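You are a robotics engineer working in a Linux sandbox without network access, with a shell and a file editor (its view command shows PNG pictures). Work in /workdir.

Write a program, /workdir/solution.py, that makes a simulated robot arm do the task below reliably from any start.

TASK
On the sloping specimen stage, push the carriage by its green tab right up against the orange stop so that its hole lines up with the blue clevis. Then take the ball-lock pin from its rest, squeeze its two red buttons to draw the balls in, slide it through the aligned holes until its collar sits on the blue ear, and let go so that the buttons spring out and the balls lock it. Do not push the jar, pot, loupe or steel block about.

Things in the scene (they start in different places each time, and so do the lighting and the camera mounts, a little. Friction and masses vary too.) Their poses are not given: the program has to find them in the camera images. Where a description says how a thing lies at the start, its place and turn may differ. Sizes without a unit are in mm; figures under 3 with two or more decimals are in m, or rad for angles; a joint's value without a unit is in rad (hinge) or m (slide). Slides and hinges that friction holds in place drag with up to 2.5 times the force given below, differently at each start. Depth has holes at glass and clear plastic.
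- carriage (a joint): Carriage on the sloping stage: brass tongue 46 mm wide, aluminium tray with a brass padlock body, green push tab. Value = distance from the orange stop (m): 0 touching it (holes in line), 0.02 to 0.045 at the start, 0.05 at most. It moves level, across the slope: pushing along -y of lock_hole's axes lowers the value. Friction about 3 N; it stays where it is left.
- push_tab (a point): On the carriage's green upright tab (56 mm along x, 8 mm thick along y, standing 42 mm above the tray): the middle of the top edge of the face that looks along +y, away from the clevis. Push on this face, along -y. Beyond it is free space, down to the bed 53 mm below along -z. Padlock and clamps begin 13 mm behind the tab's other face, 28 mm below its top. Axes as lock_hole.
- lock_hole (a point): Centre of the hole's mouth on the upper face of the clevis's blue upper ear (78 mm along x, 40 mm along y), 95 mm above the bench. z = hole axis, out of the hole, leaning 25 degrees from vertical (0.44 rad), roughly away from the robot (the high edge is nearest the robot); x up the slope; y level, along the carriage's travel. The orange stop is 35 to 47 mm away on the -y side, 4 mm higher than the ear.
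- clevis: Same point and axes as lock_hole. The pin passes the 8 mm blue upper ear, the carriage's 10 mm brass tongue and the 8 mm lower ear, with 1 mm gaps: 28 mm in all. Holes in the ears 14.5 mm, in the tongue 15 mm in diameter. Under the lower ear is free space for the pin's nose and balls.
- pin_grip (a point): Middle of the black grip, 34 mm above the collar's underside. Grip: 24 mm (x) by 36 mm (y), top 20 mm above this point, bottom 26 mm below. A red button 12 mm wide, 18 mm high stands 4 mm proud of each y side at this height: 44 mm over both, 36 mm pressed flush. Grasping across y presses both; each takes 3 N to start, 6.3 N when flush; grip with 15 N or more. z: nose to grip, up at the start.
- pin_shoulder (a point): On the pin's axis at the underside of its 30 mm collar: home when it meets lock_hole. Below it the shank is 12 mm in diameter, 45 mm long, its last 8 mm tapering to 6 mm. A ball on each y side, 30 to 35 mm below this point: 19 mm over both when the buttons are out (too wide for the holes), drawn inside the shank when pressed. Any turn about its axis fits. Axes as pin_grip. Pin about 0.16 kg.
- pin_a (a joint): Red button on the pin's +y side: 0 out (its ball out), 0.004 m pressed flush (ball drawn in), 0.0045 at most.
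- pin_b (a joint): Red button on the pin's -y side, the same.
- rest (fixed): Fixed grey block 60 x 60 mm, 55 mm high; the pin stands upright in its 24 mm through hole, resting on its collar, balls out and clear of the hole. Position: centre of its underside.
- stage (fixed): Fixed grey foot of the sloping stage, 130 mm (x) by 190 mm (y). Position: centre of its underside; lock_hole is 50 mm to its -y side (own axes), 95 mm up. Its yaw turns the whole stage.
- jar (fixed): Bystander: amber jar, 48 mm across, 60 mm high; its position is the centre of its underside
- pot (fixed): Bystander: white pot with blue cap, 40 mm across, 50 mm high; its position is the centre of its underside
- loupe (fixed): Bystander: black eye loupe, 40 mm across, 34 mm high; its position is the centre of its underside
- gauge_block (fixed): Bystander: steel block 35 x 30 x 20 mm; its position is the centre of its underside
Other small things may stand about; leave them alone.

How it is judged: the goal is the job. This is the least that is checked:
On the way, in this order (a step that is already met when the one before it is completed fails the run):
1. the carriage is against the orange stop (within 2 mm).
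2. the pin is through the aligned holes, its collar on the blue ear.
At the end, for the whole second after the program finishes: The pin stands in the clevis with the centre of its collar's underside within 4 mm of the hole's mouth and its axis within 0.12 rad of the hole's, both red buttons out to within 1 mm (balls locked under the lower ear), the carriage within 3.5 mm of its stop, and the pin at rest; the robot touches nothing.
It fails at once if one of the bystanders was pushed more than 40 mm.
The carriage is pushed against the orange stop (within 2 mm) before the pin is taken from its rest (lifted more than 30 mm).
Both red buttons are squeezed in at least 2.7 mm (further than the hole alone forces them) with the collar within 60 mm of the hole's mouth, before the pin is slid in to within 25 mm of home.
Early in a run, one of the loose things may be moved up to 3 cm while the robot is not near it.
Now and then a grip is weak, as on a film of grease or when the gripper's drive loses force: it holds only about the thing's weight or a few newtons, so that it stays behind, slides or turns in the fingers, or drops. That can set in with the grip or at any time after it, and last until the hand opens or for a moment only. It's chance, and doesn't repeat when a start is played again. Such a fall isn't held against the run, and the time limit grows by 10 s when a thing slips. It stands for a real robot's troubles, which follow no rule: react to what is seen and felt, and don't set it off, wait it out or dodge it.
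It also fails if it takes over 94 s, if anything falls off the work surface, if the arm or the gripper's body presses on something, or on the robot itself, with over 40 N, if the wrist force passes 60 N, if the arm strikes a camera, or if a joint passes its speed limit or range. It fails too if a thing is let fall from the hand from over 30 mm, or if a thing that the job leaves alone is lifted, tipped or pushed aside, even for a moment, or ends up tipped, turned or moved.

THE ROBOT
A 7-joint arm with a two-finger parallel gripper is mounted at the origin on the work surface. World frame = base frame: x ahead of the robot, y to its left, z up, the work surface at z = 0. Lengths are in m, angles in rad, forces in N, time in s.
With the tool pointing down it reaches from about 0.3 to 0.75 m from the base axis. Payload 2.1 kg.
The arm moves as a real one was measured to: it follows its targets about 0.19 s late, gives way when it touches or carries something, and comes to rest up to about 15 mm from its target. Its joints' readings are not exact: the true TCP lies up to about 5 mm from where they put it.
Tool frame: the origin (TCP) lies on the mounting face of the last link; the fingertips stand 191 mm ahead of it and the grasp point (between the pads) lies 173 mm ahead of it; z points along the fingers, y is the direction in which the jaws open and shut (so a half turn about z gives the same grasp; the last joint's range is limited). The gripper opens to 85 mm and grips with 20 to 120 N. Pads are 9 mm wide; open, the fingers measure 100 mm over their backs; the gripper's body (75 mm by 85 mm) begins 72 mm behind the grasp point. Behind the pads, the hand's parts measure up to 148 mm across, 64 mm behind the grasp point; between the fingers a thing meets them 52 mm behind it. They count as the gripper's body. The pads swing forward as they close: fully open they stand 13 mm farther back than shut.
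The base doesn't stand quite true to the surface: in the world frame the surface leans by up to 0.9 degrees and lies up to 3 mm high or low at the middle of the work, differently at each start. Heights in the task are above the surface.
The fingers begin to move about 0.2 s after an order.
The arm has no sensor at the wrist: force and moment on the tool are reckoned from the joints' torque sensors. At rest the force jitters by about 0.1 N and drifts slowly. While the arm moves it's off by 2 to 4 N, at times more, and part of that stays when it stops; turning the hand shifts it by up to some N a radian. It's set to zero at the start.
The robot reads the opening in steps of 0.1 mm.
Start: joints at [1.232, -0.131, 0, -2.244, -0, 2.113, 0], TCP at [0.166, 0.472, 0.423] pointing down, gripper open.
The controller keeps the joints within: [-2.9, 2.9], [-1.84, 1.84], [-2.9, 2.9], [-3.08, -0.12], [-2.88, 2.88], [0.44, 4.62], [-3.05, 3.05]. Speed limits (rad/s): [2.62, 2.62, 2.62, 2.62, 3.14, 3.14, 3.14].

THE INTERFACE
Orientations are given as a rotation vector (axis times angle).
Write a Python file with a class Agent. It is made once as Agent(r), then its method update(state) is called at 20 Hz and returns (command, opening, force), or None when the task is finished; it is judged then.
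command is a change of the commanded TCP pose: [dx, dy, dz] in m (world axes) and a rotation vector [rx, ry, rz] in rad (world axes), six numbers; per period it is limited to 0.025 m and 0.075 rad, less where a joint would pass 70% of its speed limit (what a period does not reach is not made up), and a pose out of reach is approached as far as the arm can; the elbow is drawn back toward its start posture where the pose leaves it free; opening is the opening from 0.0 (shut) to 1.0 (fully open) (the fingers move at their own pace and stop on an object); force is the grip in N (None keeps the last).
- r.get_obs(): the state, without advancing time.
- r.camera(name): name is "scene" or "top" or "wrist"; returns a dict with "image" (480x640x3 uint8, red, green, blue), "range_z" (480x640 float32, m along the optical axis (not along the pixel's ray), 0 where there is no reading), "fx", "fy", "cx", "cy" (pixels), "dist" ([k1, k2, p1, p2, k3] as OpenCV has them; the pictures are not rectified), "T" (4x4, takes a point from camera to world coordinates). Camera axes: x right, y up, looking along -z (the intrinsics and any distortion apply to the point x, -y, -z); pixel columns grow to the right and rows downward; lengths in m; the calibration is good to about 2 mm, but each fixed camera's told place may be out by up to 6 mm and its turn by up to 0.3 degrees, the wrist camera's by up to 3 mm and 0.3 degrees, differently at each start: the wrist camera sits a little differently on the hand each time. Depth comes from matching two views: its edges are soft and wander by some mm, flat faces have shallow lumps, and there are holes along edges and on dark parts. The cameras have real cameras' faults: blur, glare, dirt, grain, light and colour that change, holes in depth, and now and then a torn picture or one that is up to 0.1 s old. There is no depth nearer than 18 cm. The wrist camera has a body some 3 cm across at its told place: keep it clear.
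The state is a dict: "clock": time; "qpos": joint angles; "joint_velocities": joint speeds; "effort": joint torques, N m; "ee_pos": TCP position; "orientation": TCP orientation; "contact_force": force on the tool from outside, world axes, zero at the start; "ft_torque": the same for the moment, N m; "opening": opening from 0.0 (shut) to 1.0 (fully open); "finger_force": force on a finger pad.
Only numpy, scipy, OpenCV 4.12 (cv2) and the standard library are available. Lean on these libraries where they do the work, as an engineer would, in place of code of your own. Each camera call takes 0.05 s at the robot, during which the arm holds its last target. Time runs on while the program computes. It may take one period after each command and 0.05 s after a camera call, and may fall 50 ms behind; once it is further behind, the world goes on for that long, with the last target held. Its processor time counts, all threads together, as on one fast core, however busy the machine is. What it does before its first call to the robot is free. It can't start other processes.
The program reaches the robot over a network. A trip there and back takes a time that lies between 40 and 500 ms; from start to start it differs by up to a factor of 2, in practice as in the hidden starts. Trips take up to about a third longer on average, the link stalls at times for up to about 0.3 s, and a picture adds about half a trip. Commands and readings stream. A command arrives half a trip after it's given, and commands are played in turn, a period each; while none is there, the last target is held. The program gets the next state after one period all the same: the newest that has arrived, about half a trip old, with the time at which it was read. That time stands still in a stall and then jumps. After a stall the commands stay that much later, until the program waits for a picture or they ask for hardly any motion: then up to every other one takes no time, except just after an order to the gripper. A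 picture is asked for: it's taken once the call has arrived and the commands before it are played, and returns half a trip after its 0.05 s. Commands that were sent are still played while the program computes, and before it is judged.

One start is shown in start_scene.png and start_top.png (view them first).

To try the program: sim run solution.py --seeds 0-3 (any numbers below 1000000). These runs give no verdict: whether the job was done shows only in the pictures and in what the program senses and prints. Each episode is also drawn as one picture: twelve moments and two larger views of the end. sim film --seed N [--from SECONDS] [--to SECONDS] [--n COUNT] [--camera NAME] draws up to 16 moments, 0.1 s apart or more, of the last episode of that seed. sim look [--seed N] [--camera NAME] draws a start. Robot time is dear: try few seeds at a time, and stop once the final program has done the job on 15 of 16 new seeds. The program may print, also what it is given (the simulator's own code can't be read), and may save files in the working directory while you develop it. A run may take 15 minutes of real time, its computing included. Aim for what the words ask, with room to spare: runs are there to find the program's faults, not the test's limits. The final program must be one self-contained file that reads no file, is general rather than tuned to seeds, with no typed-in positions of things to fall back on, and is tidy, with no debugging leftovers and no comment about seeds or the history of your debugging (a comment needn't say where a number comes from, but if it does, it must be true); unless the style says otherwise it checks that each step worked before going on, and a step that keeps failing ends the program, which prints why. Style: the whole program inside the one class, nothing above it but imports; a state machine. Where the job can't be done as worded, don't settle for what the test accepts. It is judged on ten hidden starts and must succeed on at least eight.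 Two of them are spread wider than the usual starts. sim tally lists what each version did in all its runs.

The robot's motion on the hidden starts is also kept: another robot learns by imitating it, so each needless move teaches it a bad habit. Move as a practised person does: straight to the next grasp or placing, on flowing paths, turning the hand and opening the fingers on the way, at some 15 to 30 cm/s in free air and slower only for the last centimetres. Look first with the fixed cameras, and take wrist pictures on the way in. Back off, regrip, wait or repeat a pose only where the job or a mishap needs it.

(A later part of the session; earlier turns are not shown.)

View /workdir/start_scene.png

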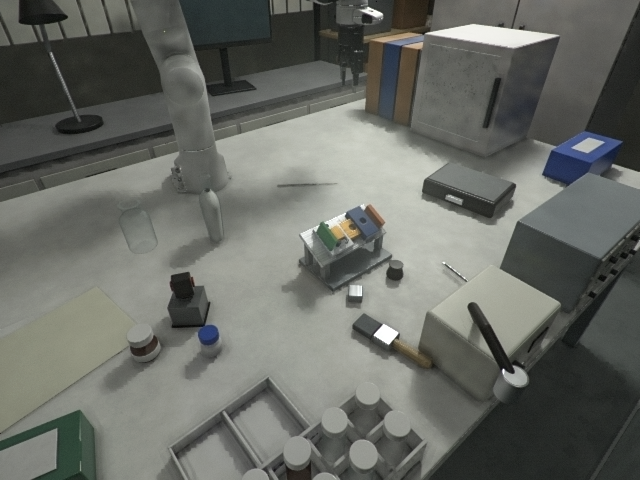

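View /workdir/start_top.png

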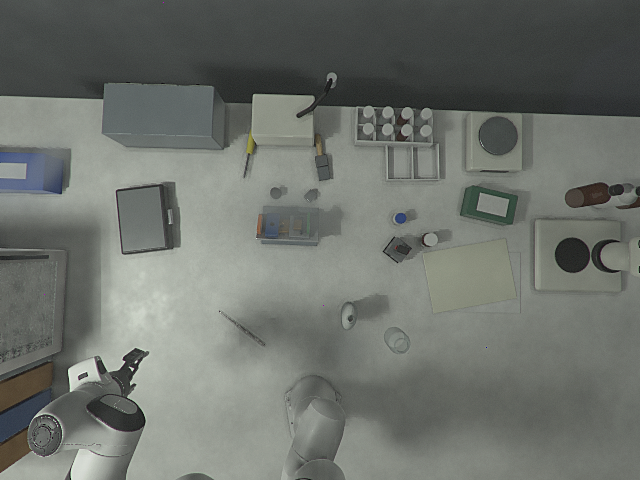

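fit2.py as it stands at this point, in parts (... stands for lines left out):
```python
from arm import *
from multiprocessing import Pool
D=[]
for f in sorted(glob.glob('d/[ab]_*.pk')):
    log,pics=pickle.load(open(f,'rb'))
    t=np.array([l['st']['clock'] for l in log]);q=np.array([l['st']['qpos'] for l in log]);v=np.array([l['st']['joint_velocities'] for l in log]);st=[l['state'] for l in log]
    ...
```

```bash
cd /workdir; cp solution.py v1_solution.py; cat > solution.py <<'E'
from collections import deque
from itertools import product

import cv2
import numpy as np
from scipy.optimize import least_squares
from scipy.spatial.transform import Rotation


class Agent:
    """Pushes the carriage to its stop, then locks it with the ball-lock pin.

    A state machine:
        survey > view_stage > push > view_pin > grasp > carry > align > insert > release
    and, after a mishap only, put_back and search. Each state is a generator that
    yields once per control period and returns the next state (None ends the program).

    Poses are 4x4 matrices. `hand` is the tool frame moved to the grasp point, `hole`
    is lock_hole, `pin` is pin_grip, `rest` is the mouth of the rest's hole, and `held`
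    is the pin in the hand's frame.
    """

    # Arm: modified DH rows (a, d, twist in quarter turns) and joint ranges.
    DT = 0.05
    START = np.array([1.232, -0.131, 0.0, -2.244, 0.0, 2.113, 0.0])
    LINKS = ((0, .333, 0), (0, 0, -1), (0, .316, 1), (.0825, 0, 1),
             (-.0825, .384, -1), (0, 0, 1), (.088, 0, 1))
    FLANGE = 0.107
    LOWER = np.array([-2.9, -1.84, -2.9, -3.08, -2.88, 0.44, -3.05])
    UPPER = np.array([2.9, 1.84, 2.9, -0.55, 2.88, 4.62, 3.05])  # elbow kept bent

    # Approximate model of how the arm follows its target, for feed-forward.
    JOINT_K = np.diag([40., 30, 50, 25, 35, 25, 10])
    JOINT_B = np.diag([4., 6, 5, 5, 3, 2, 1])
    TOOL_K = np.diag([430.] * 3 + [16.] * 3)
    TOOL_B = np.diag([37.] * 3 + [2.] * 3)
    FRICTION = np.array([.9, .95, .7, .75, .85, .7, .32])
    ELBOW_RATE = 0.6 * np.array([0, 1, 1, 1, 1, 1, 0])
    SAG_FORCE = 2.6
    GAINS = (0.35, 0.8, 0.85, 3.0, 0.015, 0.5, 0.55)
    RAMP = 0.45

    # Gripper.
    GRASP = 0.173
    STROKE = 0.085
    FINGER_BACK = 0.0075
    GRIP_FORCE = 70.0

    # Stage (hole's frame, carriage at its stop) and pin (below pin_grip).
    SLOPE = np.radians(25)
    TAB_Y = 0.090
    TAB_Z = 0.033
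    COLLAR = 0.034
    NOSE = 0.079
    SHANK = NOSE - COLLAR
    PIN_WEIGHT = 1.6
    HOVER = 0.033

    def __init__(self, r):
        cv2.setNumThreads(1)
        self.robot = r
        self.obs = None
        self.state = self.survey
        self.steps = None
        self.tries = {}

        # What is known of the scene.
        self.rays = {}
        self.mount = self.bench = self.heights = None
        self.hole = self.rest = self.pin = self.held = self.support = None
        self.travel = 0.0
        self.lean = self.usual_lean = 0.0

        # The planned path of the hand.
        self.target = self.kinematics(self.START)[0]
        self.base = self.goal = self.target @ self.pose((0, 0, self.GRASP))
        self.moves = []
        self.tick = 0
        self.trail = deque([self.base] * 13, maxlen=13)
        self.opening = self.STROKE

        # The servo: the point of the hand's frame it steers, the force it adds there,
        # and the part of the pose error it corrects.
        self.point = np.zeros(3)
        self.press = np.zeros(3)
        self.weight = 0.0
        self.correct = np.eye(6)
        self.error, self.integral, self.offset = np.zeros((3, 6))
        self.clock = -1.0

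    def update(self, state):
        self.obs = state
        while self.state is not None:
            if self.steps is None:
                self.steps = self.state()
            try:
                next(self.steps)
            except StopIteration as result:
                self.state, self.steps = result.value, None
            else:
                return self.servo(), self.opening / self.STROKE, self.GRIP_FORCE
        return None

    def retry(self, state, why, limit=3):
        """The state to go on with after a failed step, or None if it keeps failing."""
        self.tries[why] = self.tries.get(why, 0) + 1
        if self.tries[why] > limit:
            print(f"Giving up: {why}.")
            return None
        print(f"Recovering: {why}.")
        return state

    # ------------------------------------------------------------------ states

    def survey(self):
        """Finds the stage and the pin roughly, from above."""
        if self.mount is None:
            view = self.picture("wrist")["view"]
            self.mount = np.linalg.inv(self.hand()) @ view
        pic = self.picture("top")
        cloud = self.cloud(pic, 1)
        self.bench = self.fit_bench(cloud)
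        points = self.local(self.bench, cloud)
        points = points[self.in_reach(points)]
        self.hole, self.pin = self.find_stage(points), self.find_standing_pin(points)
        if self.hole is None or self.pin is None:
            yield
            return self.retry(self.survey, "the stage or the pin is not in the top picture", 5)
        self.heights = self.height_map(pic, points)
        self.support = self.rest = self.pin @ self.pose((0, 0, -self.COLLAR))
        # The hand leans on the pin, which shows the nose to the camera and adds reach.
        self.lean = self.usual_lean = np.interp(np.hypot(*self.hole[:2, 3]), (0.58, 0.68), (0.24, 0.44))
        return self.view_stage

    def view_stage(self):
        """Heads for the tab with closing fingers and measures the stage on the way in."""
        self.opening = 0.0
        self.point = np.array([0, 0, 0.018])
        self.move(self.hand_on(self.hole, (0, 0.14, 0.115)), 0.27)
        yield from self.arrive(0.15)
        pic = self.picture("wrist")
        hole = self.fit_hole(pic, self.find_ear(pic), 0.008)
        travel = self.find_tab(pic, hole)
        if travel is None:
            return self.retry(self.view_stage, "the clevis or the tab is not in the wrist picture")
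        self.hole, self.travel = hole, travel
        return self.push

    def push(self):
        """Pushes the tab with the back of a finger until the carriage is seen at its stop."""
        y = self.hole[:3, 1]
        end = self.TAB_Y + self.FINGER_BACK
        self.move(self.hand_on(self.hole, (0, end + self.travel + 0.012, self.TAB_Z)), 0.15)
        yield from self.follow(0.25)
        self.move(self.hand_on(self.hole, (0, end - 0.002, self.TAB_Z)), 0.05)
        self.correct[:3, :3] -= np.outer(y, y)
        force, limit, patience = -3.0, 14.0, 60
        while True:
            for _ in range(patience):
                force = min(force + 0.55, limit)
                self.press = -y * max(force, 0)
                yield
                there = self.local(self.hole, self.work_point())[1] < end + 0.003
                if there and force >= limit - 2 and abs(self.velocity() @ y) < 0.015:
                    break
            pic = self.picture("wrist")
            travel = self.fit_tab(pic, self.fit_hole(pic, self.hole, 0.005), 0.0)
            if travel is not None and travel < 0.002:
                break
            if not self.retry(self.push, "the carriage is not seen at its stop"):
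                return None
            limit, patience = limit + 4, 20

        self.move(self.hand_on(self.hole, (0, end + 0.007, self.TAB_Z)), 0.05)
        for share in (0.7, 0.4, 0.15, 0):
            self.press = -y * force * share
            yield
        self.move(self.hand_on(self.hole, (0, end + 0.007, self.TAB_Z + 0.075)), 0.2)
        yield from self.follow(self.RAMP)
        self.correct = np.eye(6)
        return self.view_pin

    def view_pin(self):
        """Heads for the pin with opening fingers and measures it on the way in."""
        self.point = np.zeros(3)
        self.opening = 0.07
        self.move(self.grip_pose(0.095), 0.27)
        yield from self.arrive(0.09)
        pin = self.fit_standing_pin(self.picture("wrist"))
        if pin is None:
            pin = self.fit_standing_pin(self.picture("wrist"))
        if pin is None:
            return self.retry(self.search, "the pin is not where it was expected")
        self.pin = pin
        return self.grasp

    def grasp(self):
        """Closes on the pin; across its buttons, the opening tells that both are in."""
        self.move(self.grip_pose(0.0), 0.14)
        yield from self.follow()
        yield from self.until(lambda: np.linalg.norm(self.change(self.hand(), self.goal)[:3]) < 0.008, 1.5)
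        self.opening = 0.0
        yield from self.until(lambda: self.gap() < 0.038 and self.obs["finger_force"] > 15, 1.5)

        # The pads centre the pin and square it; its place along them stays as it was seen.
        seen = np.linalg.inv(self.hand()) @ self.pin
        self.held = self.pose(seen[:3, 3] * (1, 0, 1), (0, np.arctan2(seen[0, 2], seen[2, 2]), 0))
        on_buttons = abs(seen[1, 1]) > 0.7
        if not on_buttons:
            self.held = self.held @ self.pose(rotvec=(0, 0, np.pi / 2))
        if abs(self.gap() - (0.036 if on_buttons else 0.024)) > 0.0025:
            yield from self.let_go()
            return self.retry(self.view_pin, "the fingers did not close on the grip")
        self.weight = self.PIN_WEIGHT
        self.point = self.nose(self.held)
        if self.support is self.hole:
            return self.insert
        return self.carry if on_buttons else self.put_back

    def carry(self):
        """Lifts the pin and takes it over the stage in one arc, watching the grip."""
        over = self.pin_over(self.hole, self.HOVER)
        for _ in self.swing(over):
            if not self.squeezed():
                self.halt()
                if self.empty():
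                    return self.retry(self.search, "the pin slipped from the hand")
                return self.retry(self.put_back, "the grip let the buttons out")
            yield
        return self.align

    def align(self):
        """Measures the hole and the pin in the hand in one and the same picture."""
        self.move(self.pin_over(self.hole, self.HOVER), 0.08)
        yield from self.arrive(0.035)
        pic = self.picture("wrist")
        if self.empty():
            return self.retry(self.search, "the pin slipped from the hand")
        hole = self.fit_hole(pic, self.hole, 0.006)
        held = self.fit_held(pic, self.hole)
        if hole is None or held is None:
            return self.retry(self.align, "the hole or the held pin is not in the wrist picture")
        slip = np.linalg.norm(self.nose(held) - self.point)
        self.hole, self.held, self.point = hole, held, self.nose(held)
        if not self.squeezed() or (np.abs(held[[0, 2], 3]) > (0.010, 0.02)).any():
            return self.retry(self.put_back, "the pads are not holding the buttons in")
        if slip > 0.010:
            again = self.retry(self.align, "the pin moved in the hand", 6)
            return self.put_back if again and self.tries["the pin moved in the hand"] % 2 == 0 else again
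        return self.insert

    def insert(self):
        """Slides the pin along the hole's axis and presses its collar on the ear."""
        z = self.hole[:3, 2]
        if self.depth() < 0:
            self.move(self.pin_over(self.hole, self.HOVER - 0.004), 0.05)
            yield from self.follow(0.4)
        self.move(self.pin_over(self.hole, -self.SHANK), 0.05)
        unloaded = self.obs["contact_force"] @ z
        force, blocked = 0.0, False
        for _ in range(80):
            yield
            depth, rate = self.depth(), -self.velocity() @ z
            if depth > 0.008:
                self.correct = np.zeros((6, 6))  # the holes guide the pin from here
            if depth > 0.02:
                force = min(force + 0.7, 7.0)
                self.press = -z * force
            blocked = self.obs["contact_force"] @ z - unloaded > (6 if depth < 0.006 else 18) and rate < 0.02
            seated = depth > self.SHANK - 0.004 and rate < 0.012
            if seated or blocked or self.empty() or (depth < 0.015 and not self.squeezed()):
                break

        if self.empty():
            self.halt()
            self.support = self.hole
            return self.retry(self.search, "the pin slipped from the hand")
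        if self.depth() > 0.015:
            held = self.fit_held(self.picture("wrist"), self.hole, fine=False)
            self.held = self.held if held is None else held
            self.point = self.nose(self.held)
            if self.in_hole(self.hand() @ self.held):
                return self.release
        self.halt()
        self.move(self.pose(z * (self.HOVER + max(self.depth(), 0))) @ self.hand(), 0.08)
        yield from self.follow(0.2)
        return self.retry(self.align, "the pin did not go into the hole", 5)

    def release(self):
        """Lets go, draws back, and checks that the pin is home with its buttons out."""
        self.support = self.hole
        self.pin = self.hand() @ self.held
        yield from self.let_go()
        self.move(self.grip_pose(0.09), 0.2)
        yield from self.arrive(0.09)
        for _ in range(2):
            pic = self.picture("wrist")
            pin = self.fit_standing_pin(pic)
            if pin is not None and self.locked(pic, pin):
                print("Done: the pin is home and its buttons are out.")
                return None
        return self.retry(self.view_pin, "the pin is not seen locked", 2)

    def put_back(self):
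        """Stands a badly held pin in its rest, to take it afresh."""
        turns = [self.rest @ self.pose(rotvec=(0, 0, a)) for a in np.arange(8) * np.pi / 4]
        turns.sort(key=lambda rest: np.linalg.norm(self.change(self.goal, self.pin_over(rest, 0))[3:]))
        turns = [rest for rest in turns if self.can_go(self.pin_over(rest, -self.SHANK), 0.05)]
        if not turns:
            return self.retry(None, "there is no room to put the pin back", 0)
        self.support = self.rest = turns[0]
        if self.depth(self.rest) < 0 or np.linalg.norm(self.local(self.rest, self.work_point())[:2]) > 0.01:
            yield from self.swing(self.pin_over(self.rest, self.HOVER))
            for _ in range(3):
                yield from self.arrive(0.035)
                held = None if self.empty() else self.fit_held(self.picture("wrist"), self.rest)
                if held is None:
                    break
                slip = np.linalg.norm(self.nose(held) - self.point)
                self.held, self.point = held, self.nose(held)
                self.move(self.pin_over(self.rest, self.HOVER), 0.08)
                if slip < 0.010:
                    break
        if self.empty():
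            return self.retry(self.search, "the pin slipped from the hand")
        unloaded = self.obs["contact_force"][2]
        self.move(self.pin_over(self.rest, -self.SHANK), 0.06)
        yield from self.until(lambda: self.depth(self.rest) > self.SHANK - 0.004
                              or self.obs["contact_force"][2] - unloaded > 8, 3.0)
        if self.depth(self.rest) < 0.015:
            self.halt()
            return self.retry(self.put_back, "the pin did not go into its rest")
        self.pin = self.hand() @ self.held
        yield from self.let_go()
        self.move(self.grip_pose(0.095), 0.2)
        yield from self.follow(0.2)
        self.stand_pin_on(self.rest)
        return self.view_pin

    def search(self):
        """Finds a lost pin: in the rest or hole nearby, or else wherever it fell."""
        lost_at = self.hand()[:3, 3]
        self.weight, self.press, self.correct = 0.0, np.zeros(3), np.eye(6)
        self.point = np.zeros(3)
        self.opening = 0.07
        for place in (self.rest, self.hole):
            if np.linalg.norm(self.local(place, lost_at)[:2]) < 0.05:
                self.stand_pin_on(place)
                self.move(self.grip_pose(0.095), 0.2)
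                yield from self.arrive(0.09)
                pin = self.fit_standing_pin(self.picture("wrist"))
                if pin is not None:
                    self.pin = pin
                    return self.grasp

        self.move(self.pose((0, 0, max(0.0, 0.24 - self.goal[2, 3]))) @ self.goal, 0.2)
        yield from self.arrive(0.05)
        visited = []
        for _ in range(2):
            for spot in self.find_new_things(lost_at)[:3]:
                if any(np.linalg.norm(spot - other) < 0.04 for other in visited):
                    continue
                visited.append(spot)
                heading = np.arctan2(spot[1], spot[0])
                self.move(self.upright((*spot[:2], max(0.19, spot[2] + 0.12)), heading)
                          @ self.pose(rotvec=(0, np.pi, 0)), 0.25)
                yield from self.arrive(0.05)
                pin = self.fit_fallen_pin(self.picture("wrist"), spot)
                if pin is None:
                    continue
                if not self.choose_grip(pin):
                    return self.retry(None, "the hand cannot get at the fallen pin", 0)
                return self.view_pin
            # The arm may be hiding the pin from the fixed cameras.
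            self.move(self.pose(rotvec=(0, 0, -0.6 * np.sign(self.goal[1, 3])))
                      @ self.pose((0, 0, max(0.0, 0.26 - self.goal[2, 3]))) @ self.goal, 0.25)
            yield from self.arrive(0.05)
        return self.retry(None, "the pin is nowhere to be seen", 0)

    # ------------------------------------------------------- parts of states

    def swing(self, over):
        """Up from where the hand is, across above everything, and down to `over`."""
        start = self.goal[:3] @ np.r_[self.point, 1]
        end = over[:3] @ np.r_[self.point, 1]
        top = self.bench[2, 3] + 0.16
        if np.linalg.norm((end - start)[:2]) > 0.02:
            self.move(self.pose((0, 0, max(0.0, top - start[2]))) @ self.goal, 0.22)
            yield from self.follow(0.6 if self.lean == self.usual_lean else 0.3)
            self.move(self.pose((0, 0, top - end[2])) @ over, 0.25)
            yield from self.follow(0.55)
        self.move(over, 0.12)
        yield from self.follow()

    def let_go(self):
        self.moves.clear()
        self.base = self.goal = self.trail[-1]
        if np.linalg.norm(self.change(self.hand(), self.goal)[:3]) > 0.006:
            self.halt()
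            self.move(self.hand(), 0.05)
            yield from self.follow()
        self.opening = 0.066
        for _ in range(30):
            self.press = self.press * 0.7
            yield
            if self.gap() > 0.039:
                break
        self.weight, self.press, self.correct = 0.0, np.zeros(3), np.eye(6)
        self.point = np.zeros(3)
        yield from self.until(lambda: self.gap() > 0.045, 1.0)

    def stand_pin_on(self, place):
        """Expects the pin to stand in the rest or the hole, turned as it last was."""
        self.support, self.lean = place, self.usual_lean
        x = self.pin[:3, 0] @ place[:3, :3]
        pin = place @ self.pose((0, 0, self.COLLAR), (0, 0, np.arctan2(x[1], x[0])))
        self.pin = self.facing_robot(pin)

    def facing_robot(self, pin):
        """The pin's frame, half turned if need be so that its x points toward the robot."""
        return pin @ self.pose(rotvec=(0, 0, np.pi * (pin[:2, 0] @ pin[:2, 3] > 0)))

    def choose_grip(self, pin):
        """Picks a turn and a lean of the hand that get at a fallen pin."""
        self.support = self.bench
        for place in (self.rest, self.hole):
            if self.in_hole(pin, place):
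                self.pin = pin
                self.stand_pin_on(place)
                return True
        self.pin = max((pin @ self.pose(rotvec=(0, 0, a)) for a in (0, np.pi)), key=lambda p: p[2, 0] + p[2, 1])
        for self.lean in (0.8, 1.0, 1.15):
            if self.can_go(self.grip_pose(0.0), 0.06) and self.can_go(self.grip_pose(0.095), 0.07):
                return True
        return False

    def hand_on(self, frame, position):
        """The hand at a place in a frame, pointing down its z and leaning toward its x."""
        return frame @ self.pose(position, (0, np.pi + self.lean, 0))

    def grip_pose(self, back):
        """The hand around the pin's grip, or drawn back from there."""
        if self.support is not self.bench:
            return self.hand_on(self.pin, (0, 0, back))
        pin = self.pin
        if abs(pin[2, 1]) > abs(pin[2, 0]):  # lying on a button: take it by its other sides
            pin = pin @ self.pose(rotvec=(0, 0, np.pi / 2))
        return self.hand_on(pin, (0.005, 0, 0)) @ self.pose((0, 0, -back))

    def pin_over(self, frame, height):
        """The hand that holds the pin on a frame's z axis, its nose at a height."""
        return frame @ self.pose((0, 0, height + self.NOSE)) @ np.linalg.inv(self.held)

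    def nose(self, pin):
        return pin[:3] @ (0, 0, -self.NOSE, 1)

    def depth(self, place=None):
        return -self.local(self.hole if place is None else place, self.work_point())[2]

    def in_hole(self, pin, place=None):
        place = self.hole if place is None else place
        nose = self.local(place, self.nose(pin))
        return nose[2] < -0.015 and np.linalg.norm(nose[:2]) < 0.012 and pin[:3, 2] @ place[:3, 2] > 0.96

    def gap(self):
        return self.obs["opening"] * self.STROKE

    def squeezed(self):
        return abs(self.gap() - 0.036) < 0.0025

    def empty(self):
        return self.gap() < 0.02

    # ---------------------------------------------------------------- geometry

    @staticmethod
    def pose(position=(0, 0, 0), rotvec=(0, 0, 0)):
        result = np.eye(4)
        result[:3, :3] = cv2.Rodrigues(np.array(rotvec, float))[0]
        result[:3, 3] = position
        return result

    @staticmethod
    def local(frame, points):
        return (points - frame[:3, 3]) @ frame[:3, :3]

    @staticmethod
    def world(frame, points):
        return points @ frame[:3, :3].T + frame[:3, 3]

    @staticmethod
    def change(a, b):
        """Shift and turn, in world axes, from pose a to pose b."""
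        return np.r_[b[:3, 3] - a[:3, 3], Rotation.from_matrix(b[:3, :3] @ a[:3, :3].T).as_rotvec()]

    def changed(self, a, change):
        result = self.pose(rotvec=change[3:]) @ a
        result[:3, 3] = a[:3, 3] + change[:3]
        return result

    def upright(self, position, heading):
        """A frame standing on the bench, its x pointing against the heading."""
        return self.bench @ self.pose(position, (0, 0, heading + np.pi))

    def kinematics(self, joints):
        """The TCP's pose and Jacobian."""
        frame, axes, origins = np.eye(4), [], []
        for (a, d, twist), angle in zip(self.LINKS, joints):
            frame = frame @ self.pose((a, 0, 0), (twist * np.pi / 2, 0, 0)) @ self.pose((0, 0, d), (0, 0, angle))
            axes.append(frame[:3, 2])
            origins.append(frame[:3, 3])
        frame = frame @ self.pose((0, 0, self.FLANGE))
        return frame, np.hstack([np.cross(axes, frame[:3, 3] - origins), axes]).T

    def elbow_drift(self, joints, jac, inverse):
        """Joint speeds with which the controller draws the elbow back."""
        return (np.eye(7) - inverse @ jac) @ (self.ELBOW_RATE * (self.START - joints))

    # ------------------------------------------------------------------ motion

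    def hand(self):
        return self.pose(self.obs["ee_pos"], self.obs["orientation"]) @ self.pose((0, 0, self.GRASP))

    def work_point(self):
        return self.world(self.hand(), self.point)

    def velocity(self):
        twist = self.kinematics(self.obs["qpos"])[1] @ self.obs["joint_velocities"]
        return twist[:3] + np.cross(twist[3:], self.work_point() - self.obs["ee_pos"])

    def route(self, goal):
        """The change to a goal, turning whichever way keeps the joints in range, or None."""
        short = self.change(self.goal, goal)
        angle = np.linalg.norm(short[3:])
        ways = [short] + [np.r_[short[:3], short[3:] * (1 - 2 * np.pi / angle)] for _ in range(angle > 1.5)]
        for change in ways:
            joints = np.array(self.obs["qpos"])
            for share in np.r_[np.linspace(0, 1, 20), 1, 1]:
                flange, jac = self.kinematics(joints)
                inverse = np.linalg.pinv(jac)
                wanted = self.changed(self.goal, change * share) @ self.pose((0, 0, -self.GRASP))
                joints += inverse @ self.change(flange, wanted) + 0.2 * self.elbow_drift(joints, jac, inverse)
                if (joints < self.LOWER + 0.03).any() or (joints > self.UPPER - 0.03).any():
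                    break
            else:
                return change
        return None

    def can_go(self, goal, gap):
        """Whether the arm reaches a pose in which the hand and its camera stand clear."""
        fingers = product((-0.005, 0.005), (-gap / 2 - 0.004, gap / 2 + 0.004), (0.005, -0.015, -0.035))
        knuckles = product((-0.018, 0.018), np.linspace(-0.07, 0.07, 7), (-0.064, -0.09))
        body = product((-0.038, 0, 0.038), (-0.042, 0, 0.042), (-0.075, -0.12, -0.17, -0.22))
        camera = self.mount[:3, 3] + np.array(list(product((-0.02, 0.02), repeat=3)))
        points = self.local(self.bench, self.world(goal, np.vstack([*fingers, *knuckles, *body, camera])))
        # Around the rest the map shows the pin itself, as it stood at the start.
        by_rest = np.linalg.norm(self.local(self.rest, self.world(self.bench, points))[:, :2], axis=1) < 0.05
        floor = np.minimum(self.heights[self.cells(points)], np.where(by_rest, 0.06, 1))
        return (points[:, 2] > floor).all() and self.route(goal) is not None

    def move(self, goal, speed):
        """Starts a straight move; moves that overlap in time add up to a flowing path."""
        change = self.change(self.goal, goal)
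        if np.linalg.norm(change) < 1e-6:
            return
        if np.linalg.norm(change[3:]) > 1.5 and (way := self.route(goal)) is not None:
            change = way
        duration = max(np.linalg.norm(change[:3]) / speed, np.linalg.norm(change[3:]) / 0.9, 0.1) + self.RAMP
        self.moves.append((self.tick, duration / self.DT, change))
        self.goal = goal

    def halt(self):
        self.moves.clear()
        self.base = self.goal = self.trail[-1]
        self.press, self.correct = np.zeros(3), np.eye(6)

    def until(self, condition, seconds):
        for _ in range(round(seconds / self.DT)):
            if condition():
                return
            yield

    def follow(self, early=0.0):
        """Runs until the planned moves have at most `early` seconds left."""
        while any(start + length - self.tick > early / self.DT for start, length, _ in self.moves):
            yield

    def arrive(self, speed):
        """Runs until the planned moves are over and the hand is slow enough for a picture."""
        yield from self.follow()
        yield from self.until(lambda: np.linalg.norm(self.velocity()) < speed, 1.0)

    def reference(self):
        """The planned pose of the hand for the next period."""
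        self.tick += 1
        while self.moves and self.tick >= sum(self.moves[0][:2]):
            self.base = self.changed(self.base, self.moves.pop(0)[2])
        result = self.base
        ramp = self.RAMP / self.DT
        for start, length, change in self.moves:
            t = self.tick - start - np.array([0, length - ramp])
            part = np.clip(t / ramp, 0, 1)
            run = ramp * (part ** 3 - part ** 4 / 2) + np.maximum(t - ramp, 0)
            result = self.changed(result, change * (run[0] - run[1]) / (length - ramp))
        return result

    def servo(self):
        """The command that keeps the soft, sticky, late arm on the planned path."""
        kp, ki, unstick, pull, creep, smooth, lead = self.GAINS
        ref = self.reference()
        velocity = self.change(self.trail[-1], ref) / self.DT
        velocity[:3] -= np.cross(velocity[3:], ref[:3, 2] * self.GRASP)
        self.trail.append(ref)
        here = self.work_point()
        lever = here - self.obs["ee_pos"]

        if self.obs["clock"] > self.clock:
            # Readings are late by an unknown time: compare with the nearest recent plan.
            self.clock = self.obs["clock"]
            path = np.array(self.trail)[:, :3] @ np.r_[self.point, 1]
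            i = np.argmin(np.linalg.norm(path[:8] - here, axis=1))
            error = np.r_[path[i] - here, self.change(self.hand(), self.trail[i])[3:]]
            speed = np.linalg.norm(np.diff(path[4:], axis=0), axis=1).max() / self.DT
            slow = 1 / (1 + (speed / 0.09) ** 4)
            bound = np.repeat((0.01, 0.04), 3)
            self.error = slow * self.correct @ np.clip(error, -bound, bound)
            self.error[:3] -= np.cross(self.error[3:], lever)
            self.integral += self.DT * (ki * self.error - (1 - slow) * self.integral)
            self.integral = np.clip(self.integral, -2 * bound, 2 * bound)

        joints = self.obs["qpos"]
        jac = self.kinematics(joints)[1]
        inverse = np.linalg.pinv(jac)
        comply = jac @ np.linalg.inv(self.JOINT_K + jac.T @ self.TOOL_K @ jac)
        rates = inverse @ velocity + self.elbow_drift(joints, jac, inverse)
        force = self.press + (0, 0, self.weight)
        torque = (unstick * self.FRICTION * np.tanh((rates + pull * inverse @ self.error) / creep)
                  + jac.T @ np.r_[force + (0, 0, self.SAG_FORCE), np.cross(lever, force)])
        self.offset += smooth * (comply @ torque + kp * self.error - self.offset)
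        drag = lead * comply @ (self.JOINT_B + jac.T @ self.TOOL_B @ jac) @ rates
        wanted = self.changed(ref @ self.pose((0, 0, -self.GRASP)), self.offset + self.integral + drag)

        command = self.change(self.target, wanted)
        command /= max(1, np.linalg.norm(command[:3]) / 0.024, np.linalg.norm(command[3:]) / 0.072,
                       np.abs(inverse @ command).max() / 0.08)
        self.target = self.changed(self.target, command)
        return command

    # ----------------------------------------------------------------- cameras

    def picture(self, name):
        """A picture, with its camera's matrix K and pose `view` in OpenCV's axes."""
        pic = dict(self.robot.camera(name), name=name)
        pic["K"] = np.array([[pic["fx"], 0, pic["cx"]], [0, pic["fy"], pic["cy"]], [0, 0, 1]])
        pic["dist"] = np.array(pic["dist"], float)
        pic["view"] = pic["T"] @ np.diag([1., -1, -1, 1])
        self.obs = self.robot.get_obs()
        self.trail.extend([self.trail[-1]] * 4)  # the target was held meanwhile
        return pic

    def cloud(self, pic, step, depth=None):
        """World points of every step-th pixel that has a depth."""
        key = pic["name"], step
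        if key not in self.rays:
            pixels = np.mgrid[0:640:step, 0:480:step].T.reshape(-1, 1, 2).astype(np.float32)
            self.rays[key] = cv2.convertPointsToHomogeneous(cv2.undistortPoints(pixels, pic["K"], pic["dist"]))[:, 0]
        depth = (pic["range_z"] if depth is None else depth)[::step, ::step].ravel()
        return self.world(pic["view"], (self.rays[key] * depth[:, None])[depth > 0])

    def project(self, pic, frame, points):
        points = self.local(pic["view"], self.world(frame, np.asarray(points, float)))
        return cv2.projectPoints(points, np.zeros(3), np.zeros(3), pic["K"], pic["dist"])[0][:, 0]

    @staticmethod
    def sample(image, pixels, method=cv2.INTER_LINEAR):
        return cv2.remap(image, pixels.astype(np.float32), None, method, borderMode=cv2.BORDER_REPLICATE)

    @staticmethod
    def shades(pic):
        """Denoised log colours, in which contrast does not depend on the exposure."""
        if "shades" not in pic:
            image = cv2.medianBlur(pic["image"], 3).astype(np.float32)
            pic["shades"] = cv2.GaussianBlur(np.log(image + 12), (0, 0), 0.8)
        return pic["shades"]

    # ------------------------------------------------- the bench as a whole

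    @staticmethod
    def in_reach(points):
        radius = np.hypot(points[:, 0], points[:, 1])
        return (radius > 0.2) & (radius < 0.82) & (points[:, 0] > 0.1)

    def fit_bench(self, cloud):
        points = cloud[self.in_reach(cloud)][::7]
        design = np.c_[points[:, :2], np.ones(len(points))]
        plane = np.zeros(3)
        for band in (0.025, 0.01, 0.005):
            near = np.abs(points[:, 2] - design @ plane) < band
            plane = np.linalg.lstsq(design[near], points[near, 2], rcond=None)[0]
        return self.pose((0, 0, plane[2]), (plane[1], -plane[0], 0))

    @staticmethod
    def cells(points):
        """Indices in a map of the bench with 4 mm cells."""
        return tuple(np.clip(points[:, :2] / 0.004 + 225, 0, 449).astype(int).T)

    def blobs(self, points):
        grid = np.zeros((450, 450), np.uint8)
        grid[self.cells(points)] = 1
        labels = cv2.connectedComponents(cv2.dilate(grid, np.ones((2, 2))))[1][self.cells(points)]
        return [points[labels == k] for k in np.flatnonzero(np.bincount(labels) >= 20)]

    def height_map(self, pic, points):
        """Heights of what stands on the bench; glass, which has no depth, is taken to be tall."""
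        glass = cv2.morphologyEx((pic["range_z"] == 0).astype(np.uint8), cv2.MORPH_OPEN, np.ones((9, 9)))
        things = [points[(points[:, 2] > 0.012) & (points[:, 2] < 0.3)]]
        for height in (0.06, 0.12, 0.18):
            things.append(self.local(self.bench, self.cloud(pic, 1, glass * (pic["view"][2, 3] - height))))
        things = np.vstack(things)
        heights = np.zeros((450, 450), np.float32)
        np.maximum.at(heights, self.cells(things), things[:, 2])
        return cv2.dilate(heights, np.ones((5, 5)))

    def new_points(self, pic, step, margin):
        """Points, in the bench's frame, that stand above what was there at the start."""
        cloud = self.cloud(pic, step)
        points = self.local(self.bench if pic["name"] == "wrist" else self.fit_bench(cloud), cloud)
        points = points[self.in_reach(points) & (points[:, 2] < 0.16)]
        return points[points[:, 2] > self.heights[self.cells(points)] + margin]

    def find_new_things(self, near):
        """Places where the fixed cameras see something new, the nearest first."""
        points = np.vstack([self.new_points(self.picture(name), 1, 0.014) for name in ("top", "scene")])
        spots = [blob.mean(0) for blob in self.blobs(points) if len(blob) > 50]
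        return sorted(spots, key=lambda spot: np.linalg.norm((spot - near)[:2]) + 2 * spot[2])

    def find_stage(self, points):
        """The hole's rough pose, from the size and slope of the stage's top."""
        best, hole = 0.07, None
        for blob in self.blobs(points[points[:, 2] > 0.06]):
            if len(blob) < 400:
                continue
            middle = blob[:, :2].mean(0)
            down = np.linalg.eigh(np.cov(blob[:, :2].T))[1][:, 0]
            slope = np.polyfit((blob[:, :2] - middle) @ down, blob[:, 2], 1)[0]
            down *= -np.sign(slope)
            frame = self.upright((*middle, 0), np.arctan2(down[1], down[0]))
            low, high = np.percentile(self.local(frame, self.world(self.bench, blob)), (2, 98), axis=0)
            size, centre = high - low, (high + low) / 2
            misfit = np.abs(np.r_[size[:2], high[2], abs(slope) / 10] - (0.08, 0.185, 0.118, 0.035)).sum()
            if misfit < best:
                best = misfit
                hole = frame @ self.pose((centre[0] - 0.008, centre[1] - 0.047, 0.095), (0, -self.SLOPE, 0))
        return hole

    def find_standing_pin(self, points):
        """The pin's rough pose, from the steps down from its top to the rest and the bench."""
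        best, pin = 0.035, None
        for blob in self.blobs(points[points[:, 2] > 0.085]):
            if len(blob) > 400:
                continue
            middle = blob[:, :2].mean(0)
            radius = np.linalg.norm(points[:, :2] - middle, axis=1)
            rings = [points[(radius > a) & (radius < b), 2] for a, b in ((0, .012), (.022, .029), (.045, .06))]
            if min(map(len, rings)) == 0:
                continue
            misfit = np.abs([np.median(ring) for ring in rings] - np.array([0.109, 0.055, 0])).sum()
            if misfit < best:
                across = np.linalg.eigh(np.cov(blob[:, :2].T))[1][:, 0]
                best = misfit
                pin = self.facing_robot(self.upright((*middle, 0.089), np.arctan2(across[1], across[0])))
        return pin

    # ----------------------------------------------- edges in wrist pictures

    @staticmethod
    def line(a, b, count):
        """Rows of (point, direction) along a straight edge."""
        a, b = np.array(a, float), np.array(b, float)
        points = a + np.linspace(0.12, 0.88, count)[:, None] * (b - a)
        return np.c_[points, np.tile((b - a) / np.linalg.norm(b - a), (count, 1))]

    @staticmethod
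    def arc(radius, z, angles):
        c, s = np.cos(angles), np.sin(angles)
        return np.c_[radius * c, radius * s, np.full_like(c, z), -s, c, 0 * c]

    def rectangle(self, x, y0, y1, z, spacing):
        corners = np.array([(-x, y0, z), (x, y0, z), (x, y1, z), (-x, y1, z)])
        return np.vstack([self.line(a, b, max(2, int(np.linalg.norm(b - a) / spacing)))
                          for a, b in zip(corners, np.roll(corners, 1, 0))])

    def fit_edges(self, pic, frame, edges, spans):
        """Moves a frame within +-spans (x, y, z, rx, ry, rz) so that its edges meet the
        picture's, by a coarse-to-fine grid search. Returns it and the mean edge strength."""
        axes = np.diag(spans)[np.flatnonzero(spans)]
        side = (41, 31, 17)[len(axes) - 1]
        grid = np.stack(np.meshgrid(*[np.linspace(-1, 1, side)] * len(axes)), -1).reshape(-1, len(axes))
        for scale in (1, 3 / side, 1 / side):
            pixels = self.project(pic, frame, edges[:, :3])
            along = self.project(pic, frame, edges[:, :3] + 1e-4 * edges[:, 3:]) - pixels
            along /= np.linalg.norm(along, axis=1, keepdims=True)
            across = along[:, ::-1] * (1, -1)
            nudged = [self.project(pic, frame @ self.pose(a[:3], a[3:]), edges[:, :3]) for a in axes / 100]
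            shifts = ((nudged - pixels) * across).sum(2) * 100 * scale

            # Edge strength across each edge point, in quarter pixels.
            reach = int(np.abs(shifts).sum(0).max()) + 8
            lines = pixels[:, None] + np.arange(-reach, reach + 0.1, 0.25)[:, None] * across[:, None]
            profile = sum(self.sample(self.shades(pic), lines + k * along[:, None]) for k in (-2, 0, 2)) / 3
            slope = np.linalg.norm(np.gradient(profile, 0.25, axis=1), axis=2)
            blur = max(2.0, np.abs(shifts).max() * 4 / side)
            strength = cv2.GaussianBlur(slope / (slope + 0.15), (2 * int(2 * blur) + 1, 1), blur)

            columns = (4 * (grid @ shifts + reach) + 0.5).astype(np.int32)
            scores = strength[np.arange(len(edges)), columns].mean(1)
            best = grid[scores.argmax()] @ axes * scale
            frame = frame @ self.pose(best[:3], best[3:])
        return frame, scores.max()

    # -------------------------------------------------- the stage close up

    def find_ear(self, pic):
        """The rough hole moved to the middle of the blue ear."""
        points = self.local(self.hole, self.cloud(pic, 2))
        shades = self.shades(pic)[::2, ::2]
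        blueness = shades[..., 2] - shades[..., 0]
        near = (np.abs(points) < (0.06, 0.06, 0.02)).all(1)
        if near.sum() < 300:
            return None
        values = blueness[pic["range_z"][::2, ::2] > 0][near]
        ear = points[near][values > 0.4 * np.percentile(values, 90) + 0.6 * np.median(blueness)]
        if len(ear) < 200:
            return None
        return self.hole @ self.pose((*np.percentile(ear[:, :2], (3, 97), axis=0).mean(0), 0))

    def fit_hole(self, pic, hole, span):
        """The hole's pose: height from the ear's depth, the rest from its outline and rim."""
        if hole is None:
            return None
        cloud = self.cloud(pic, 2)
        edges = np.vstack([self.rectangle(0.039, -0.02, 0.02, 0, 0.004),
                           self.arc(0.00725, 0, np.linspace(0, 2 * np.pi, 24, endpoint=False))])
        for shift in (span, 0.0015):
            points = self.local(hole, cloud)
            face = points[(np.abs(points) < (0.03, 0.012, 0.018)).all(1)]
            if len(face) < 30:
                return None
            hole = hole @ self.pose((0, 0, np.median(face[:, 2])))
            hole, score = self.fit_edges(pic, hole, edges, (shift, shift, 0, 0, 0, 12 * shift))
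            y = hole[:3, 1] @ self.bench[:3, :3]
            hole = (self.upright(self.local(self.bench, hole[:3, 3]), np.arctan2(y[0], -y[1]))
                    @ self.pose(rotvec=(0, -self.SLOPE, 0)))
        return hole if score > 0.25 else None

    def find_tab(self, pic, hole):
        """The carriage's distance from its stop, wherever it stands."""
        if hole is None:
            return None
        points = self.local(hole, self.cloud(pic, 2))
        top = points[(np.abs(points - (0, self.TAB_Y + 0.02, self.TAB_Z)) < (0.03, 0.04, 0.005)).all(1)]
        if len(top) < 15:
            return None
        return self.fit_tab(pic, hole, np.median(top[:, 1]) + 0.004 - self.TAB_Y)

    def fit_tab(self, pic, hole, travel):
        """The carriage's distance from its stop, if that is within 5 mm of a guess."""
        if hole is None:
            return None
        edges = self.rectangle(0.028, self.TAB_Y - 0.008, self.TAB_Y, self.TAB_Z, 0.003)
        frame, score = self.fit_edges(pic, hole @ self.pose((0, travel, 0)), edges, (0, 0.005, 0, 0, 0, 0))
        return self.local(hole, frame[:3, 3])[1] if score > 0.22 else None

    # ---------------------------------------------------- the pin close up

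    @staticmethod
    def pin_distance(points):
        """Signed distance from the pin's surface, for points in its frame."""
        def solid(*sides):
            sides = np.array(sides)
            return np.sqrt((np.maximum(sides, 0) ** 2).sum(0)) + np.minimum(sides.max(0), 0)

        x, y, z = np.abs(points[..., 0]), np.abs(points[..., 1]), points[..., 2]
        radial = np.sqrt(x * x + y * y)
        grip = solid(x - 0.010, y - 0.016, np.abs(z + 0.003) - 0.021) - 0.002
        buttons = solid(x - 0.006, y - 0.022, np.abs(z) - 0.009)
        collar = solid(radial - 0.015, np.abs(z + 0.030) - 0.004)
        shank = solid(radial - np.clip(0.006 + (z + 0.071) * 0.375, 0.003, 0.006), np.abs(z + 0.0565) - 0.0225)
        return np.minimum.reduce([grip, buttons, collar, shank])

    def fit_pin(self, points, guesses):
        """The best pin pose for world points, and those of them that lie on it, in its frame."""
        points = points[::len(points) // 350 + 1]
        best = None
        for guess in guesses:
            def placed(v):
                return guess @ self.pose(v[:3], v[3:] * 30)

            fit = least_squares(lambda v: self.pin_distance(self.local(placed(v), points)), np.zeros(6),
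                                loss="soft_l1", f_scale=0.0007, x_scale=0.005, max_nfev=25, ftol=1e-3, gtol=None)
            if best is None or fit.cost < best[0]:
                best = fit.cost, placed(fit.x), np.abs(fit.fun) < 0.002
        _, pin, close = best
        return (pin, self.local(pin, points[close])) if close.mean() > 0.6 else (None, None)

    def fit_standing_pin(self, pic):
        """The pose of a pin that is about where it is expected, on its support."""
        cloud = self.cloud(pic, 2)
        cloud = cloud[self.local(self.support, cloud)[:, 2] > (0.004 if self.support is self.bench else 0.012)]
        if self.support is self.bench:
            points = cloud[self.pin_distance(self.local(self.pin, cloud)) < 0.012]
            return self.fit_pin(points, [self.pin])[0] if len(points) > 80 else None

        points = self.local(self.pin, cloud)
        points = points[(np.hypot(points[:, 0], points[:, 1]) < 0.04) & (points[:, 2] < 0.06)]
        if len(points) < 80:
            return None
        top = points[points[:, 2] > np.percentile(points[:, 2], 90) - 0.003]
        middle, size, angle = cv2.minAreaRect(top[:, :2].astype(np.float32))
        turn = (np.radians(angle + 90 * (size[0] > size[1])) + np.pi / 2) % np.pi - np.pi / 2
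        pin = self.pin @ self.pose((*middle, np.median(top[:, 2]) - 0.02), (0, 0, turn))
        pin = self.fit_pin(self.world(self.pin, points), [pin])[0]
        if pin is None or not self.in_hole(pin, self.support):
            return None
        tilt = np.cross(pin[:3, 2], self.support[:3, 2])
        return self.changed(pin, np.r_[0, 0, 0, tilt]) if np.linalg.norm(tilt) < 0.1 else pin

    def fit_fallen_pin(self, pic, spot):
        """The pose of a pin that lies, turned any way, near a spot on the bench."""
        points = self.new_points(pic, 2, 0.005)
        blobs = self.blobs(points[np.linalg.norm((points - spot)[:, :2], axis=1) < 0.1])
        for blob in sorted(blobs, key=len, reverse=True)[:2]:
            middle = blob.mean(0)
            axis = np.linalg.eigh(np.cov(blob[:, :2].T))[1][:, 1]
            guesses = [self.upright(middle - (0, 0, 0.01), np.arctan2(axis[1], axis[0]) + flip)
                       @ self.pose((0.015, 0, 0), (0, np.pi / 2, 0)) @ self.pose(rotvec=(0, 0, roll))
                       for flip, roll in product((0, np.pi), (0, np.pi / 2))]
            pin, on_it = self.fit_pin(self.world(self.bench, blob), guesses)
            if pin is not None and len(on_it) > 80 and np.ptp(on_it[:, 2]) > 0.06:
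                return pin
        return None

    def fit_held(self, pic, below, fine=True):
        """The pin's pose in the hand, or None if nothing like it is there.

        Along a fan of rays between the fingers, the pin must lie where depth shows it, fill
        the part that is too near to have depth, and stay out of the space seen to be empty.
        The outline of shank and collar in the colour picture then places the nose finely.
        """
        hand = pic["view"] @ np.linalg.inv(self.mount)
        eye = self.mount[:3, 3]
        angle, y = np.meshgrid(np.radians(np.arange(0, 36.5, 0.5)), (-0.003, 0, 0.003))
        rays = np.c_[0.22 * np.sin(angle.ravel()), y.ravel() + self.held[1, 3] - eye[1], 0.22 * np.cos(angle.ravel())]
        rays /= (rays @ self.mount[:3, 2])[:, None]
        pixels = self.project(pic, hand, eye + rays)[None]
        depth = self.sample(cv2.medianBlur(pic["range_z"], 5), pixels, cv2.INTER_NEAREST)[0]
        near = depth == 0
        ends = eye + rays * depth[:, None]
        on_pin = (~near & (self.local(below, self.world(hand, ends))[:, 2] > 0.012)
                  & (np.linalg.norm(ends, axis=1) < 0.11))
        limit = np.where(near, 0.182, np.minimum(depth - 0.008, 0.27))
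        along = eye + rays[:, None] * np.linspace(0.1, limit, 32).T[..., None]

        def placed(v):
            return self.pose(self.held[:3, 3] + (v[0], 0, v[1]), (0, v[2] * 30, 0)) @ self.pose(rotvec=turn)

        def misfit(v):
            pin = placed(v)
            passing = self.pin_distance(self.local(pin, along)).min(1)
            return np.r_[np.where(near, np.maximum(passing, 0), np.minimum(passing, 0)),
                         self.pin_distance(self.local(pin, ends[on_pin])) / 2, v * 0.05]

        def solve(start):
            return least_squares(misfit, start, loss="cauchy", f_scale=0.0015, x_scale=0.005,
                                 max_nfev=12, ftol=1e-2, gtol=None)

        turn = Rotation.from_matrix(self.held[:3, :3]).as_rotvec()
        fit = solve(np.zeros(3))
        held = self.held
        if np.linalg.norm(self.nose(placed(fit.x)) - self.nose(held)) > 0.005 or (np.abs(fit.fun) > 0.003).mean() > 0.06:
            starts = product((0,), (-0.015, 0, 0.02), (-0.015, 0, 0.015))
            fit = min([fit, *(solve(np.array(start, float)) for start in starts)], key=lambda f: f.cost)
            if (np.abs(fit.fun) > 0.003).mean() > 0.2:
                return None
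            if np.linalg.norm(self.nose(placed(fit.x)) - self.nose(held)) > 0.005:
                held = placed(fit.x)
        if not fine:
            return held
        pin = hand @ held
        edges = self.pin_outline(self.local(held, eye))
        pin, score = self.fit_edges(pic, pin, edges, (0.004, 0.005, 0, 0, 0, 0))
        return np.linalg.inv(hand) @ pin if score > 0.15 else held

    def pin_outline(self, eye):
        """Edges of the collar and shank that a camera at `eye` sees beyond the grip."""
        bearing = np.arctan2(eye[1], eye[0])
        side, up = np.array([-np.sin(bearing), np.cos(bearing), 0]), np.array([0, 0, 1.0])
        parts = [self.arc(0.003, -self.NOSE, bearing + np.linspace(-1, 1, 5))]
        for s in (-1, 1):
            parts += [self.arc(0.015, -self.COLLAR, bearing + s * np.linspace(0.45, 1.1, 7)),
                      self.line(s * 0.006 * side - 0.058 * up, s * 0.006 * side - 0.071 * up, 6),
                      self.line(s * 0.006 * side - 0.071 * up, s * 0.003 * side - self.NOSE * up, 4)]
        edges = np.vstack(parts)
        sight = edges[:, None, :3] + np.linspace(0.04, 0.5, 24)[:, None] * (eye - edges[:, None, :3])
        seen = self.pin_distance(sight).min(1) > -0.0005
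        return edges[seen] if seen.sum() > 10 else edges

    def locked(self, pic, pin):
        """Whether the collar is on the ear and both red buttons stand out of the grip."""
        points = self.local(self.hole, self.cloud(pic, 2))
        ear = points[(np.abs(points - (0.027, 0, 0)) < (0.008, 0.014, 0.008)).all(1), 2]
        collar = self.local(self.hole, pin[:3] @ (0, 0, -self.COLLAR, 1))
        if abs(collar[2] - (np.median(ear) if len(ear) else 0)) > 0.0025 or pin[:3, 2] @ self.hole[:3, 2] < 0.993:
            return False
        y, x = np.meshgrid(np.linspace(-0.027, 0.027, 109), np.linspace(-0.003, 0.005, 6))
        pixels = self.project(pic, pin, np.c_[x.ravel(), y.ravel(), np.full(x.size, 0.008)])
        red, green, blue = self.sample(self.shades(pic), pixels.reshape(*x.shape, 2)).mean(0).T
        redness = red - green - np.maximum(green - blue, 0)
        redness -= np.median(redness[34:75])
        tips = [y[0, half][redness[half] > max(0.06, redness[half].max() / 2)] for half in (slice(30), slice(79, None))]
        return all(map(len, tips)) and tips[1].max() - tips[0].min() > 0.0415
E
python3 - <<'E'
s=open('/workdir/devtail.py').read()
s=s.replace("    def update(s, st):","""    def fit_edges(s, pic, frame, edges, spans):
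        f, sc = super().fit_edges(pic, frame, edges, spans); pic.setdefault('fits', []).append((f, edges, sc)); return f, sc
    def update(s, st):""").replace("k != 'log'","k != 'shades'").replace("'travel')","'travel', 'support', 'mount', 'lean', 'point')")
open('/workdir/devtail.py','w').write(s)
E
cat > t2.py <<'E'
import sys,time
from u import *
import solution
from show import overlay
class A(solution.Agent):
    def fit_edges(s, pic, frame, edges, spans):
        f, sc = super().fit_edges(pic, frame, edges, spans); pic.setdefault('fits', []).append((f, edges, sc)); s.sc=sc; return f, sc
class R:
    def camera(s,n):return {k:v for k,v in s.c.items() if k!='fits'}
    def get_obs(s):return s.st
r=R();o=pickle.load(open(glob.glob('d/p0_0*')[0],'rb'));a=A(r);r.c=o['wrist'];r.st=o['st'];v=a.picture('wrist')['view'];mount=np.linalg.inv(a.hand())@v
ims=[]
for f in sorted(glob.glob('d/[ab]_*.pk')):
    log,pics=pickle.load(open(f,'rb'));a=A(r);a.mount=mount;print(f)
    for n,r.c,r.st,d in pics:
        t0=time.time()
        if n=='survey':
            list(a.survey());H0=a.hole;P0=a.pin;out=''
        else: p=a.picture('wrist')
        if n=='view_stage': a.hole=a.fit_hole(p,a.find_ear(p),.008);sc=a.sc;out=(a.local(a.hole,H0[:3,3]),a.change(H0,a.hole)[5].round(3),sc,a.find_tab(p,a.hole),a.sc)
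        if n=='push': h=a.fit_hole(p,a.hole,.005);out=(a.sc,a.fit_tab(p,h,0),a.sc)
        if n=='view_pin':
            a.pin=a.fit_standing_pin(p);e=p0=r.c['fits'][-1][0];out=(a.local(a.pin,e[:3,3]),a.change(e,a.pin)[3:],a.change(P0,a.pin)[[0,1,2,5]])
            a.obs=[l for l in log if l['state']=='carry'][0]['st'];seen=np.linalg.inv(a.hand())@a.pin
            a.held=a.pose(seen[:3, 3] * (1, 0, 1), (0, np.arctan2(seen[0, 2], seen[2, 2]), 0))
        if n=='carry':
            a.hole=a.fit_hole(p,a.hole,.006);sc=a.sc;h=a.fit_held(p,a.hole);out=(sc,a.local(a.held,h[:3,3]),a.change(a.held,h)[3:],a.sc);a.held=h
            im=cv2.resize(overlay(p)[270:470,340:540],None,fx=2,fy=2,interpolation=cv2.INTER_CUBIC);cv2.putText(im,f[2:-3],(5,25),0,.8,(0,0,255),2);ims.append(im)
        if n=='insert': h=a.fit_held(p,a.hole,False);a.pin=a.hand()@h;out=(a.local(a.held,h[:3,3]),a.local(a.hole,a.nose(a.pin)))
        if n=='release':
            a.support=a.hole;q=a.fit_standing_pin(p);out=None if q is None else (a.local(a.hole,q[:3,3]),a.locked(p,q))
        print('  ',n,'%.0fms'%(1e3*(time.time()-t0)),*[x.round(4) if isinstance(x,np.floating) else x for x in (out or [out])])
cv2.imwrite('a.png',np.vstack([np.hstack(ims[:6]),np.hstack(ims[6:12])]))
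E
OMP_NUM_THREADS=1 python3 t2.py
```

View /workdir/a.png

```text
d/a_4212.pk
   survey 68ms 
   view_stage 40ms [ 0.0054 -0.0039  0.0034] 0.045 0.5662 0.0204 0.5524
   push 25ms 0.5123 -0.0007 0.468
   view_pin 9ms [ 0.0011  0.0026 -0.0002] [ 0.0005 -0.0006 -0.0241] [-0.0041 -0.0069 -0.0021 -0.1213]
   carry 45ms 0.5008 [-0.0021 -0.0009  0.    ] [0. 0. 0.] 0.442
   insert 9ms [0. 0. 0.] [ 0.0014  0.0007 -0.0454]
   release 12ms [-0.0047 -0.0001  0.0353] True
d/a_4213.pk
   survey 58ms 
   view_stage 38ms [ 0.0013 -0.0196 -0.0036] -0.019 0.5296 0.0395 0.3924
   push 25ms 0.5506 -0.0007 0.3783
Traceback (most recent call last):
  File "/workdir/t2.py", line 23, in <module>
    a.pin=a.fit_standing_pin(p);e=p0=r.c['fits'][-1][0];out=(a.local(a.pin,e[:3,3]),a.change(e,a.pin)[3:],a.change(P0,a.pin)[[0,1,2,5]])
                                                             ~~~~~~~^^^^^^^^^^^^^^^
  File "/workdir/solution.py", line 485, in local
    return (points - frame[:3, 3]) @ frame[:3, :3]
                     ~~~~~^^^^^^^
TypeError: 'NoneType' object is not subscriptable
```

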